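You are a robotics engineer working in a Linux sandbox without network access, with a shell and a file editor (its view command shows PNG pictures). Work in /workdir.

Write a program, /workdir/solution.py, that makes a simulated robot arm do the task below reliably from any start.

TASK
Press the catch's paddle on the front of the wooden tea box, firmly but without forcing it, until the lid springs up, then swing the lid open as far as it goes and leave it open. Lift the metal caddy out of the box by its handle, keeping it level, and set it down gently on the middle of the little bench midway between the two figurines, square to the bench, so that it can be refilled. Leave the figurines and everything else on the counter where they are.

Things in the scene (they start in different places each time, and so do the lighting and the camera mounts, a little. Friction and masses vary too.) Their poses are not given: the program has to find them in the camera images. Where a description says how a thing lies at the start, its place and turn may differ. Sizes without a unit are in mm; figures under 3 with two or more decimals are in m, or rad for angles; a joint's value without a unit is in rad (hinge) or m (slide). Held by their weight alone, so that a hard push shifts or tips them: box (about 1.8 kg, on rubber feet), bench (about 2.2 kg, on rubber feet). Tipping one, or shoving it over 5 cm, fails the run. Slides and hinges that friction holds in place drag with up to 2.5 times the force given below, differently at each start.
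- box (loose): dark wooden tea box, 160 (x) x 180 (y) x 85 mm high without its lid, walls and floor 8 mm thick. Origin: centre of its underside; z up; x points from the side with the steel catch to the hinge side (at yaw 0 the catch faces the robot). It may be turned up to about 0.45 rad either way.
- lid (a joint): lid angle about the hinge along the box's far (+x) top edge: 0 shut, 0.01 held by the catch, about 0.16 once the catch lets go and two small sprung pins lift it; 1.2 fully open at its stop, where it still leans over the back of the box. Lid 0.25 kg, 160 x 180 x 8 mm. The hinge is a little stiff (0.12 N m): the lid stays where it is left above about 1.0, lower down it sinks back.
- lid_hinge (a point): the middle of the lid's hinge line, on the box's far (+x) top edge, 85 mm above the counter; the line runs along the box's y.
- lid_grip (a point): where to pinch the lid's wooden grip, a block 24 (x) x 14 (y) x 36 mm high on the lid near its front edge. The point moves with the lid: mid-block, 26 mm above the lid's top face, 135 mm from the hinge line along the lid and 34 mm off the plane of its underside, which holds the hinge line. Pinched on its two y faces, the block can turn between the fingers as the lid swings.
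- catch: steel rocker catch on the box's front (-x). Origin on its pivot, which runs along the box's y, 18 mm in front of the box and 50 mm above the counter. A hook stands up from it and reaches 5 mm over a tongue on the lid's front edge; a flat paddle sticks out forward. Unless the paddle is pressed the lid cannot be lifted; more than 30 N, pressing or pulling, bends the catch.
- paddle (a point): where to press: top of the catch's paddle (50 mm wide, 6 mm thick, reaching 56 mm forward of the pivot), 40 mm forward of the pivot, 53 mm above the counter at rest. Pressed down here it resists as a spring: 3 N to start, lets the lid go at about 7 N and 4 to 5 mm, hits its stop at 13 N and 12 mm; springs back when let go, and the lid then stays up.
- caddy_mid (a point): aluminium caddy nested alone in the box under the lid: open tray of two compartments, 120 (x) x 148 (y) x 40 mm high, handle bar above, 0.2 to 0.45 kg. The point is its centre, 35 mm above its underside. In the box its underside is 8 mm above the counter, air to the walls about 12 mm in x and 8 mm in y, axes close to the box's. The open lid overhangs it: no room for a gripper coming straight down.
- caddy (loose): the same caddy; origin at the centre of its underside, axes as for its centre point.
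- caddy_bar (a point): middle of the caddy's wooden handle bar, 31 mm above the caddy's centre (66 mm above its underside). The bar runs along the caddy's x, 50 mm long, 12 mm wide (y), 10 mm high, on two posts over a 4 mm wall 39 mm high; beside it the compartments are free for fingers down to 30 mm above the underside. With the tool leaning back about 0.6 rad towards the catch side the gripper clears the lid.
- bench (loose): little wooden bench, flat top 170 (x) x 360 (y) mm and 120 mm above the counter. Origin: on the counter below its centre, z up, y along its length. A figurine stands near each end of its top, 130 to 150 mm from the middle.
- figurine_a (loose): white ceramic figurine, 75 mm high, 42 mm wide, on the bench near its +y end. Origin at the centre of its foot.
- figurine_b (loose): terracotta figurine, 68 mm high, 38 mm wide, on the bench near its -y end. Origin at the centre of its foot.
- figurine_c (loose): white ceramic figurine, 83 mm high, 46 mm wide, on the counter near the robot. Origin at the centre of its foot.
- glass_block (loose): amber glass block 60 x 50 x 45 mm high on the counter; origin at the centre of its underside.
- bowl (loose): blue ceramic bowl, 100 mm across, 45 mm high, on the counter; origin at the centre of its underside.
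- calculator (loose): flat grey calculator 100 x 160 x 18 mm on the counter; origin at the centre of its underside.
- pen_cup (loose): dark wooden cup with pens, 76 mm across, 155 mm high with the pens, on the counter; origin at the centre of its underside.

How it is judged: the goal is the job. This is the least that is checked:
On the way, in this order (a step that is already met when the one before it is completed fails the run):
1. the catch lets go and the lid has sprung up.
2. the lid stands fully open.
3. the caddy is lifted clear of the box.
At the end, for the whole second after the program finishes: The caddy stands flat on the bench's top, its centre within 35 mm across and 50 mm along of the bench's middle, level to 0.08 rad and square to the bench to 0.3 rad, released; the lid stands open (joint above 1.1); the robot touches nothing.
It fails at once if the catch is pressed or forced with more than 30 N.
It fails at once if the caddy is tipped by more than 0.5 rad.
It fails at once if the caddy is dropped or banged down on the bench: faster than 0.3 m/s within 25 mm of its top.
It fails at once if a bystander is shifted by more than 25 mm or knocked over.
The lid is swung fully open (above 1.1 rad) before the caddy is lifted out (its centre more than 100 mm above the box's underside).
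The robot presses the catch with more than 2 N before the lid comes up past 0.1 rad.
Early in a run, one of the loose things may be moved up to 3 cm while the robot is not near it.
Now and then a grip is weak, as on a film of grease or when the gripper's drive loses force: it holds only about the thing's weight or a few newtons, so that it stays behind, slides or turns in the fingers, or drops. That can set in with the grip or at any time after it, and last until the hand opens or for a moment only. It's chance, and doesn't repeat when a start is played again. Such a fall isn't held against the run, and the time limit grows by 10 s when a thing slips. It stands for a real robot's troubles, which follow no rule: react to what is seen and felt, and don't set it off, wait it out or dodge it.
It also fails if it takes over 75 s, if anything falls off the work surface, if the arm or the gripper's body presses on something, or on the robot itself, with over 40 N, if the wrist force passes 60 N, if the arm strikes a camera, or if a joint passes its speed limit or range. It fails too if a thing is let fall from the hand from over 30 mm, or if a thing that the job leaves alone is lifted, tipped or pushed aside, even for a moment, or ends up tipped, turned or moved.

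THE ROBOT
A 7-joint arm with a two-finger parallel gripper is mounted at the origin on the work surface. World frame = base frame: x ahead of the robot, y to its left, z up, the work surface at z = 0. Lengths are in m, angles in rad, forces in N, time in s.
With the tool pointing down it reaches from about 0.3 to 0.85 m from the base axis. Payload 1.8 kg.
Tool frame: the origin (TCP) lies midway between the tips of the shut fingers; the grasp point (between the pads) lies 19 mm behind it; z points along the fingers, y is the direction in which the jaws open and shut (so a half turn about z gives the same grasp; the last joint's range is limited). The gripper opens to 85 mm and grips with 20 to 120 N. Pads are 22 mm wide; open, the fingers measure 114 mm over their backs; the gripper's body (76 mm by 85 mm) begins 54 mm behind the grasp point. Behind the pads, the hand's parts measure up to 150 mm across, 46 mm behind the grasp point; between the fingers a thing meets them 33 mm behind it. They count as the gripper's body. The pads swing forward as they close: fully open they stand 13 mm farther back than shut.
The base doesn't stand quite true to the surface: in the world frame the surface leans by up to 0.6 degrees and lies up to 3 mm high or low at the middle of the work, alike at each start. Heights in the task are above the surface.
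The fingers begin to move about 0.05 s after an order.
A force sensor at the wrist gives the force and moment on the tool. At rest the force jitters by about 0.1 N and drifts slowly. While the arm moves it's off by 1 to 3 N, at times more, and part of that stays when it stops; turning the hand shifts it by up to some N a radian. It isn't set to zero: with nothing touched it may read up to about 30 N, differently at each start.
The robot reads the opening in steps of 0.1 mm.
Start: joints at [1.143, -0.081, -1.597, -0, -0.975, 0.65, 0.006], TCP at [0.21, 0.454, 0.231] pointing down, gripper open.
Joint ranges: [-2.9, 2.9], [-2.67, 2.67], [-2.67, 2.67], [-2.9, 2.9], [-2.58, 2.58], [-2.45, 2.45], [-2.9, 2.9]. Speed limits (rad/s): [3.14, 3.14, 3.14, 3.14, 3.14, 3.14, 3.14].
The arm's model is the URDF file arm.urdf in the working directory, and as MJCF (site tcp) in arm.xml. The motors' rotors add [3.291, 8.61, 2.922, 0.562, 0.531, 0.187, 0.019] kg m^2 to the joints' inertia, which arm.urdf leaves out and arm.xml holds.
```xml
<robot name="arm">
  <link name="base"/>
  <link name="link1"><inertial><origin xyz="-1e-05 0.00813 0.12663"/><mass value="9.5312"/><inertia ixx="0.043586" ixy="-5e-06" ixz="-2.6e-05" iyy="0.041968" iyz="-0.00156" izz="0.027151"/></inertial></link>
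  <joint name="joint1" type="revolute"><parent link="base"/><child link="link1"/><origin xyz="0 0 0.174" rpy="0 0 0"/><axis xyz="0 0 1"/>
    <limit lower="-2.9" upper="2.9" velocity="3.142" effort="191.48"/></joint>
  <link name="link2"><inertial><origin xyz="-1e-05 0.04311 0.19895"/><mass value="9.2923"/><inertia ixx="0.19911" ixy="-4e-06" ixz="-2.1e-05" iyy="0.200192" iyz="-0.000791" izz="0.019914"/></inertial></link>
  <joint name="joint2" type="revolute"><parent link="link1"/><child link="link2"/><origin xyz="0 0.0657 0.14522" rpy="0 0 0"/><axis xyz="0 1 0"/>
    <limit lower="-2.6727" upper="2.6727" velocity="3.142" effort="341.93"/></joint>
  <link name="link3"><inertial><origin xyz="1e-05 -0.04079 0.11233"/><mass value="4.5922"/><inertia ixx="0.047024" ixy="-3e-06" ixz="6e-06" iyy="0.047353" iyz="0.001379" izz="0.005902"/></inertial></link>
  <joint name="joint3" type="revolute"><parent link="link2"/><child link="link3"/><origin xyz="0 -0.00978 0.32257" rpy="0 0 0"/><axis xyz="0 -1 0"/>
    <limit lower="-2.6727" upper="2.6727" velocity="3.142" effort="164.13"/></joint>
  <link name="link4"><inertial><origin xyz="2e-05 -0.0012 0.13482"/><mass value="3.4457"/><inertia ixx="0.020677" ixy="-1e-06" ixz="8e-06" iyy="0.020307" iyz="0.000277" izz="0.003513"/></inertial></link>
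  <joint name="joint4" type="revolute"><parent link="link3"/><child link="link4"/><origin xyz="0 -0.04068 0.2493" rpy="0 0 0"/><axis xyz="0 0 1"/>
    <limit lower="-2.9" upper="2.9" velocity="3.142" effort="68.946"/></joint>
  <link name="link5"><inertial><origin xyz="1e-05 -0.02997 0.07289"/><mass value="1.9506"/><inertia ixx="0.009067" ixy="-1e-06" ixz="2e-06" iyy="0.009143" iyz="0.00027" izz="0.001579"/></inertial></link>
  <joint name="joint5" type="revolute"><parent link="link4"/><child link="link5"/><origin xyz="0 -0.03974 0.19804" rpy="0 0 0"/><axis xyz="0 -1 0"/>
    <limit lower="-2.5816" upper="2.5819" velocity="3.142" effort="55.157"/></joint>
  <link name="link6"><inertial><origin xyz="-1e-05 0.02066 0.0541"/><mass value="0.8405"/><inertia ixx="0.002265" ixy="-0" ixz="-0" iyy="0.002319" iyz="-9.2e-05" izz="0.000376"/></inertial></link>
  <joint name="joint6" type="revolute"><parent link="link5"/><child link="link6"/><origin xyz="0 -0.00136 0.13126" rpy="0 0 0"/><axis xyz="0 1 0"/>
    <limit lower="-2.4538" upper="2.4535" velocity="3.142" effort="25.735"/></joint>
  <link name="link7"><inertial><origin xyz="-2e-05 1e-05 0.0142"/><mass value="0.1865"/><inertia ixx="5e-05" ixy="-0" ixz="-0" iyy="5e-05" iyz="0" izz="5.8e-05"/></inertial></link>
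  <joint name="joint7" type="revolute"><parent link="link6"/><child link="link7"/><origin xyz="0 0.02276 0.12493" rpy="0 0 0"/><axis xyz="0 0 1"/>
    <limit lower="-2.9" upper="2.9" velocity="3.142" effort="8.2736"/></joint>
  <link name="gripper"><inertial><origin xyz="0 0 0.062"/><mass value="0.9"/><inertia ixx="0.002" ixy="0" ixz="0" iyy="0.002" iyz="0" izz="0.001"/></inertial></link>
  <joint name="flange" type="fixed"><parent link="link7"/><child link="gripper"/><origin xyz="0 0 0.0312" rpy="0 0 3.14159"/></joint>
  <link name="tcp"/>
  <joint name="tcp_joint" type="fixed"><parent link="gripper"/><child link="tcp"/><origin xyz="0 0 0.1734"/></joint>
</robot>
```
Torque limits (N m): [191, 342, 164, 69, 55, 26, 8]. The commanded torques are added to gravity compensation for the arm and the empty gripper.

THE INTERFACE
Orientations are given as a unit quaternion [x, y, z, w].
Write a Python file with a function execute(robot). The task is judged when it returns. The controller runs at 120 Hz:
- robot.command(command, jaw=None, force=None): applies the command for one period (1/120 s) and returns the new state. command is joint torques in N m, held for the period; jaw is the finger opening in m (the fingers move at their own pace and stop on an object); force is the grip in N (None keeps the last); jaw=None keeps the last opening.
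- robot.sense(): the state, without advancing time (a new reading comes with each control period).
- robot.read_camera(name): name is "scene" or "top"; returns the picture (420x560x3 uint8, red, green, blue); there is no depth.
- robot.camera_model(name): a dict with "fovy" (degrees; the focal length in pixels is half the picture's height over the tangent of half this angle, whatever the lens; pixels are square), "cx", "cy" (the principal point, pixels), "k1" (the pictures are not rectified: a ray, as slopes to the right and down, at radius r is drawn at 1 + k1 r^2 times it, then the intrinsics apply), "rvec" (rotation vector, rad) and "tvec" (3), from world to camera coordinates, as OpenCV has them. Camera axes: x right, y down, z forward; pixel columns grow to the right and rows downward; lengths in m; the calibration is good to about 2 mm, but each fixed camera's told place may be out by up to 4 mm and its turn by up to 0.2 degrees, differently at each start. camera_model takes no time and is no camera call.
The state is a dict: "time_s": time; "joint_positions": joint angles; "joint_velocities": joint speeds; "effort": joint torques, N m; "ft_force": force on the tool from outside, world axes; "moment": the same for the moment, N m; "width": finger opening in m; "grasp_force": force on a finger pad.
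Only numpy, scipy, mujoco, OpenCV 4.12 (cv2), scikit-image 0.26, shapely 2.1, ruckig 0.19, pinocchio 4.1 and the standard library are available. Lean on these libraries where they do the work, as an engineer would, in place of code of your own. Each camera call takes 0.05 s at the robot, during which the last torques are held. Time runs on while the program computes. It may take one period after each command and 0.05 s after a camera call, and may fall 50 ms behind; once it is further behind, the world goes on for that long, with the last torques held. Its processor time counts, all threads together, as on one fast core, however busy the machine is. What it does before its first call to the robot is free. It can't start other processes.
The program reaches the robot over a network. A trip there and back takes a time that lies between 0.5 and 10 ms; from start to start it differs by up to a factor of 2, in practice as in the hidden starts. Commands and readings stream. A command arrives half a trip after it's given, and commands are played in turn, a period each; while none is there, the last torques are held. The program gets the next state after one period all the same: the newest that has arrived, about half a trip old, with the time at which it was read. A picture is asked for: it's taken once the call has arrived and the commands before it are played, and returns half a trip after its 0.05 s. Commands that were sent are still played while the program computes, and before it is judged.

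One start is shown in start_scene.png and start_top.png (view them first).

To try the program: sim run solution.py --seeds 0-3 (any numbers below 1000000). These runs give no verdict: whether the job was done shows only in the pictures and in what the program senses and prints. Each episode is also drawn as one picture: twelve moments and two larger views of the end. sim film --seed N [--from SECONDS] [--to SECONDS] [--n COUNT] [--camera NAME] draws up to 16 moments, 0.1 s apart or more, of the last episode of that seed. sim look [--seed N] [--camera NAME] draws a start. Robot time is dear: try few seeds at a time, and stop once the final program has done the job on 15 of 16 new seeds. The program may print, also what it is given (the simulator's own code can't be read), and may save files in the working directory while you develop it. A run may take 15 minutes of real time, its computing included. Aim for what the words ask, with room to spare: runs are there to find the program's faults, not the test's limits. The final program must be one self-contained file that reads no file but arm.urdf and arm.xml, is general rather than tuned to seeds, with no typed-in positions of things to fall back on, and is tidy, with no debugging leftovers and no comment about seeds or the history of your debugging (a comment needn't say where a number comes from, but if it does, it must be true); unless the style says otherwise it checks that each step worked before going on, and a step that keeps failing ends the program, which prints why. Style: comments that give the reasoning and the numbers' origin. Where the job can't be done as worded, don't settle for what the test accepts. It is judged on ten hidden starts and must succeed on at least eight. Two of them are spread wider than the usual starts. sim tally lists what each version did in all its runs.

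View /workdir/start_scene.png

View /workdir/start_top.png

```bash
cd /workdir; ls -la; cat arm.xml; sim --help; nproc; python -V
```

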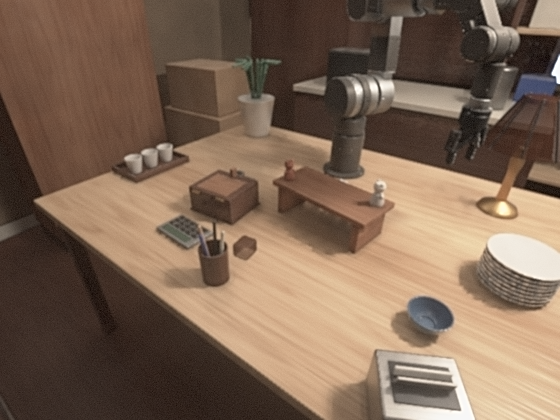

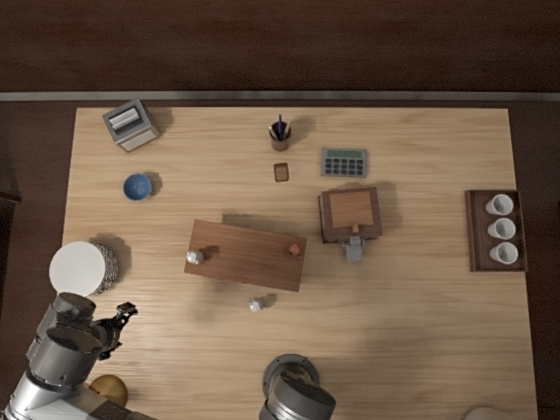

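```text
total 664
drwxr-xr-x  3 agent agent   4096 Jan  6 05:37 .
drwxr-xr-x 23 root  root    4096 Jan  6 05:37 ..
-rw-r--r--  1 agent agent   3495 Jan  1  1970 arm.urdf
-rw-r--r--  1 agent agent   2429 Jan  1  1970 arm.xml
drwxr-xr-x  2 agent agent   4096 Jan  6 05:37 pics
-rw-r--r--  1 agent agent 345014 Jan  1  1970 start_scene.png
-rw-r--r--  1 agent agent 308977 Jan  1  1970 start_top.png
<mujoco model="arm">
  <compiler angle="radian" eulerseq="XYZ"/>
  <worldbody>
    <body name="link1" pos="0 0 0.174" euler="0 0 0">
      <joint name="joint1" axis="0 0 1" range="-2.9 2.9" armature="3.29"/>
      <inertial pos="-1e-05 0.00813 0.12663" mass="9.5312" fullinertia="0.043586 0.041968 0.027151 -5e-06 -2.6e-05 -0.00156"/>
      <body name="link2" pos="0 0.0657 0.14522" euler="0 0 0">
        <joint name="joint2" axis="0 1 0" range="-2.6727 2.6727" armature="8.61"/>
        <inertial pos="-1e-05 0.04311 0.19895" mass="9.2923" fullinertia="0.19911 0.200192 0.019914 -4e-06 -2.1e-05 -0.000791"/>
        <body name="link3" pos="0 -0.00978 0.32257" euler="0 0 0">
          <joint name="joint3" axis="0 -1 0" range="-2.6727 2.6727" armature="2.92"/>
          <inertial pos="1e-05 -0.04079 0.11233" mass="4.5922" fullinertia="0.047024 0.047353 0.005902 -3e-06 6e-06 0.001379"/>
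          <body name="link4" pos="0 -0.04068 0.2493" euler="0 0 0">
            <joint name="joint4" axis="0 0 1" range="-2.9 2.9" armature="0.562"/>
            <inertial pos="2e-05 -0.0012 0.13482" mass="3.4457" fullinertia="0.020677 0.020307 0.003513 -1e-06 8e-06 0.000277"/>
            <body name="link5" pos="0 -0.03974 0.19804" euler="0 0 0">
              <joint name="joint5" axis="0 -1 0" range="-2.5816 2.5819" armature="0.531"/>
              <inertial pos="1e-05 -0.02997 0.07289" mass="1.9506" fullinertia="0.009067 0.009143 0.001579 -1e-06 2e-06 0.00027"/>
              <body name="link6" pos="0 -0.00136 0.13126" euler="0 0 0">
                <joint name="joint6" axis="0 1 0" range="-2.4538 2.4535" armature="0.187"/>
                <inertial pos="-1e-05 0.02066 0.0541" mass="0.8405" fullinertia="0.002265 0.002319 0.000376 -0 -0 -9.2e-05"/>
                <body name="link7" pos="0 0.02276 0.12493" euler="0 0 0">
                  <joint name="joint7" axis="0 0 1" range="-2.9 2.9" armature="0.0186"/>
                  <inertial pos="-2e-05 1e-05 0.0142" mass="0.1865" fullinertia="5e-05 5e-05 5.8e-05 -0 -0 0"/>
                  <body name="gripper" pos="0 0 0.0312" euler="0 0 3.14159">
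                    <inertial pos="0 0 0.062" mass="0.9" diaginertia="0.002 0.002 0.001"/>
                    <site name="tcp" pos="0 0 0.1734"/>
                  </body>
                </body>
              </body>
            </body>
          </body>
        </body>
      </body>
    </body>
  </worldbody>
</mujoco>usage: sim [-h] {run,look,film,tally} ...

positional arguments:
  {run,look,film,tally}

options:
  -h, --help            show this help message and exit
4
Python 3.13.15
```

```bash
cd /workdir; for c in run look film tally; do sim $c --help; done; sim look --seed 1; sim look --seed 1 --camera top; ls -la pics; which sim; python -c "import matplotlib, PIL; print('ok')"
```

```text
usage: sim run [-h] [--seeds SEEDS] [--film] program

positional arguments:
  program

options:
  -h, --help     show this help message and exit
  --seeds SEEDS
  --film
usage: sim look [-h] [--seed SEED] [--camera CAMERA]

options:
  -h, --help       show this help message and exit
  --seed SEED
  --camera CAMERA
usage: sim film [-h] [--seed SEED] [--from START] [--to STOP] [--n N]
                [--camera CAMERA]

options:
  -h, --help       show this help message and exit
  --seed SEED
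  --from START
  --to STOP
  --n N
  --camera CAMERA
usage: sim tally [-h] [program]

positional arguments:
  program

options:
  -h, --help  show this help message and exit
picture: /workdir/pics/look_1.png
picture: /workdir/pics/look_2.png
total 640
drwxr-xr-x 2 agent agent   4096 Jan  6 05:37 .
drwxr-xr-x 3 agent agent   4096 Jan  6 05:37 ..
-rw-r--r-- 1 agent agent 335261 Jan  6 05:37 look_1.png
-rw-r--r-- 1 agent agent 310618 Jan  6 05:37 look_2.png
/bin/sim
Traceback (most recent call last):
  File "<string>", line 1, in <module>
    import matplotlib, PIL; print('ok')
    ^^^^^^^^^^^^^^^^^^^^^^
ModuleNotFoundError: No module named 'matplotlib'
```

```bash
cd /workdir; mkdir -p dev data; cat > dev/capture.py <<'E'
import numpy as np, pickle, time
def execute(robot):
    s=robot.sense()
    d={'state':s}
    for n in ('scene','top'):
        d[n+'_model']=robot.camera_model(n)
        d[n]=[robot.read_camera(n) for _ in range(3)]
    print(s, d['scene_model'], d['top_model'], robot.sense())
    pickle.dump(d,open('/workdir/data/cap_%d.pkl'%(abs(hash(tuple(d['top_model']['tvec'])))%100000),'wb'))
E
sim run dev/capture.py --seeds 0-3; ls -lt data pics
```

View /workdir/pics/look_1.png

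```text
seed 0: ran (1.61 s)
  peaks (forces smoothed over 0.04 s; joint_speed as a share of its limit): {'wrist_N': 1.54, 'joint_speed': 0.03}
  printed:
    {'time_s': 0.0, 'joint_positions': array([ 1.14309474e+00, -7.55532778e-02, -1.61020279e+00,  1.38405355e-03,
           -9.77334908e-01,  6.50440295e-01,  6.20948211e-03]), 'joint_velocities': array([-1.15629014e-03, -4.79463908e-04, -9.52833972e-04, -3.68217736e-05,
            5.42104246e-04,  1.76970115e-03,  1.74802563e-04]), 'effort': array([ 2.63190769e-01, -3.24721986e+01,  3.79563168e+01, -1.68319522e+00,
            2.05430163e+00,  7.35623686e-02,  5.66071488e-03]), 'ft_force': array([ 2.63323471,  5.00969717, -8.38796491]), 'moment': array([ 0.12125648, -0.1554278 , -0.05651136]), 'grasp_force': 0.0, 'width': 0.085436} {'fovy': 66.5157342669165, 'cx': 276.2689942752776, 'cy': 208.77760824941646, 'k1': -0.02892491924359101, 'rvec': array([ 1.10631793,  2.15288475, -1.18752303]), 'tvec': array([ 0.28584443, -0.17737493,  1.42697286])} {'fovy': 60.07485162545389, 'cx': 281.245898922781, 'cy': 210.2023809567562, 'k1': -0.026262629210707714, 'rvec': array([ 2.12040972, -2.1320223 ,  0.20400188]), 'tvec': array([0.02865419, 0.5686289 , 1.13197871])} {'time_s': 0.3083, 'joint_positions': array([ 1.14313973e+00, -7.59557604e-02, -1.60957186e+00,  1.30307151e-03,
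           -9.77126082e-01,  6.50328440e-01,  6.20090330e-03]), 'joint_velocities': array([ 3.96546790e-04, -4.30244672e-05,  9.37489208e-04,  9.93303890e-04,
           -1.00243285e-03, -4.60335198e-04,  1.99260405e-04]), 'effort': array([ 2.77386144e-01, -3.30503263e+01,  3.72659238e+01, -1.69329316e+00,
            2.23371032e+00,  4.97822525e-02, -4.34860708e-03]), 'ft_force': array([ 2.59007482,  5.14687416, -7.813075  ]), 'moment': array([ 0.13330098, -0.16134872, -0.05176343]), 'grasp_force': 0.0, 'width': 0.085436}
seed 1: ran (1.61 s)
  peaks (forces smoothed over 0.04 s; joint_speed as a share of its limit): {'wrist_N': 1.54, 'joint_speed': 0.03}
  printed:
    {'time_s': 0.0, 'joint_positions': array([ 1.14310080e+00, -7.55477258e-02, -1.61021124e+00,  1.37802331e-03,
           -9.77333197e-01,  6.50456319e-01,  6.19750771e-03]), 'joint_velocities': array([-9.88326729e-04, -5.28969872e-05,  1.23857492e-03,  9.56841517e-04,
            6.86285168e-04,  8.97839922e-04,  5.03873497e-04]), 'effort': array([ 2.64020653e-01, -3.24660235e+01,  3.79592854e+01, -1.67584442e+00,
            2.05980235e+00,  7.59340499e-02,  5.56402901e-03]), 'ft_force': array([ 0.73183187, -4.8125237 , -2.16393859]), 'moment': array([-0.04984511,  0.01243787, -0.05985181]), 'grasp_force': 0.0, 'width': 0.085436} {'fovy': 66.5157342669165, 'cx': 276.2689942752776, 'cy': 208.77760824941646, 'k1': -0.02892491924359101, 'rvec': array([ 1.1287483 ,  2.1101859 , -1.19114333]), 'tvec': array([ 0.26219951, -0.17946197,  1.4099661 ])} {'fovy': 60.07485162545389, 'cx': 281.245898922781, 'cy': 210.2023809567562, 'k1': -0.026262629210707714, 'rvec': array([ 2.09874444, -2.14102966,  0.20820043]), 'tvec': array([0.04944988, 0.56664099, 1.15224017])} {'time_s': 0.3083, 'joint_positions': array([ 1.14312374e+00, -7.59598600e-02, -1.60956940e+00,  1.30621118e-03,
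           -9.77126369e-01,  6.50330337e-01,  6.19438817e-03]), 'joint_velocities': array([ 0.00085358,  0.00061624, -0.00032111, -0.00082073, -0.00063809,
           -0.00060416, -0.00077981]), 'effort': array([ 2.70582360e-01, -3.30596028e+01,  3.72757470e+01, -1.68336359e+00,
            2.23002303e+00,  4.74045711e-02, -1.95265927e-03]), 'ft_force': array([ 0.80821696, -4.33758151, -1.53951358]), 'moment': array([-0.03794398,  0.01734397, -0.06225865]), 'grasp_force': 0.0, 'width': 0.085436}
seed 2: ran (1.61 s)
  peaks (forces smoothed over 0.04 s; joint_speed as a share of its limit): {'wrist_N': 1.54, 'joint_speed': 0.03}
  printed:
    {'time_s': 0.0, 'joint_positions': array([ 1.14310895e+00, -7.55475185e-02, -1.61020734e+00,  1.38348861e-03,
           -9.77339788e-01,  6.50461180e-01,  6.20154511e-03]), 'joint_velocities': array([ 0.00070833,  0.00040539,  0.00068677, -0.0008742 ,  0.00054449,
            0.00031177,  0.00014882]), 'effort': array([ 2.63079368e-01, -3.24716915e+01,  3.79500562e+01, -1.68326257e+00,
            2.05599337e+00,  7.39814657e-02, -1.01866086e-03]), 'ft_force': array([-0.19733951, -1.80375206, -7.20807385]), 'moment': array([ 0.07055818,  0.09827219, -0.02774986]), 'grasp_force': 0.0, 'width': 0.085436} {'fovy': 66.5157342669165, 'cx': 276.2689942752776, 'cy': 208.77760824941646, 'k1': -0.02892491924359101, 'rvec': array([ 1.12604048,  2.14255665, -1.22422327]), 'tvec': array([ 0.30868691, -0.18394476,  1.43523457])} {'fovy': 60.07485162545389, 'cx': 281.245898922781, 'cy': 210.2023809567562, 'k1': -0.026262629210707714, 'rvec': array([ 2.15419017, -2.11693718,  0.23387149]), 'tvec': array([0.01641807, 0.57185315, 1.15757041])} {'time_s': 0.3083, 'joint_positions': array([ 1.14312902e+00, -7.59546093e-02, -1.60956984e+00,  1.30138196e-03,
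           -9.77132954e-01,  6.50326384e-01,  6.20519847e-03]), 'joint_velocities': array([ 1.19147546e-04, -2.77213994e-05,  8.80581246e-04, -2.68164037e-04,
            7.89857174e-04,  7.94519971e-04,  4.21154723e-04]), 'effort': array([ 2.60745114e-01, -3.30559412e+01,  3.72676771e+01, -1.68216937e+00,
            2.23340152e+00,  5.21599737e-02,  2.04660492e-03]), 'ft_force': array([-0.0946472 , -1.70647142, -6.89341792]), 'moment': array([ 0.08689789,  0.07853041, -0.02219732]), 'grasp_force': 0.0, 'width': 0.085436}
seed 3: ran (1.61 s)
  peaks (forces smoothed over 0.04 s; joint_speed as a share of its limit): {'wrist_N': 1.54, 'joint_speed': 0.03}
  printed:
    {'time_s': 0.0, 'joint_positions': array([ 1.14310308e+00, -7.55486085e-02, -1.61021339e+00,  1.38280014e-03,
           -9.77325043e-01,  6.50453127e-01,  6.20345542e-03]), 'joint_velocities': array([ 1.08774011e-04,  6.32077397e-04, -2.28244881e-04, -6.06762852e-04,
           -1.19869344e-05, -6.72898726e-04, -9.68324154e-07]), 'effort': array([ 2.69348731e-01, -3.24690545e+01,  3.79532802e+01, -1.68890202e+00,
            2.05583283e+00,  7.75656641e-02,  6.85280434e-03]), 'ft_force': array([2.37574245, 0.01937154, 0.27835963]), 'moment': array([-0.00012739, -0.03509907, -0.01958307]), 'grasp_force': 0.0, 'width': 0.085436} {'fovy': 66.5157342669165, 'cx': 276.2689942752776, 'cy': 208.77760824941646, 'k1': -0.02892491924359101, 'rvec': array([ 1.12372315,  2.13928742, -1.20167021]), 'tvec': array([ 0.30029752, -0.18416343,  1.4304448 ])} {'fovy': 60.07485162545389, 'cx': 281.245898922781, 'cy': 210.2023809567562, 'k1': -0.026262629210707714, 'rvec': array([ 2.15948828, -2.11088678,  0.16349657]), 'tvec': array([0.04091893, 0.55128378, 1.171705  ])} {'time_s': 0.3083, 'joint_positions': array([ 1.14312469e+00, -7.59553874e-02, -1.60957273e+00,  1.30448396e-03,
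           -9.77121418e-01,  6.50327946e-01,  6.19745964e-03]), 'joint_velocities': array([-7.52529177e-04, -3.96402861e-04, -1.02050006e-03,  3.69268354e-04,
           -1.60505765e-04,  2.70026194e-04, -4.33681279e-05]), 'effort': array([ 2.71222153e-01, -3.30581317e+01,  3.72697513e+01, -1.68668092e+00,
            2.23526594e+00,  5.37515587e-02,  1.90207550e-03]), 'ft_force': array([2.30124825, 0.40285831, 0.68773546]), 'moment': array([ 0.02462357, -0.03691858, -0.01227098]), 'grasp_force': 0.0, 'width': 0.085436}
4 run
data:
total 16544
-rw-r--r-- 1 agent agent 4234940 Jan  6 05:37 cap_66502.pkl
-rw-r--r-- 1 agent agent 4234940 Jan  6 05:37 cap_21672.pkl
-rw-r--r-- 1 agent agent 4234940 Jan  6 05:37 cap_44460.pkl
-rw-r--r-- 1 agent agent 4234940 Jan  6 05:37 cap_35179.pkl

pics:
total 632
-rw-r--r-- 1 agent agent 310618 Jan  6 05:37 look_2.png
-rw-r--r-- 1 agent agent 335261 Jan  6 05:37 look_1.png
```

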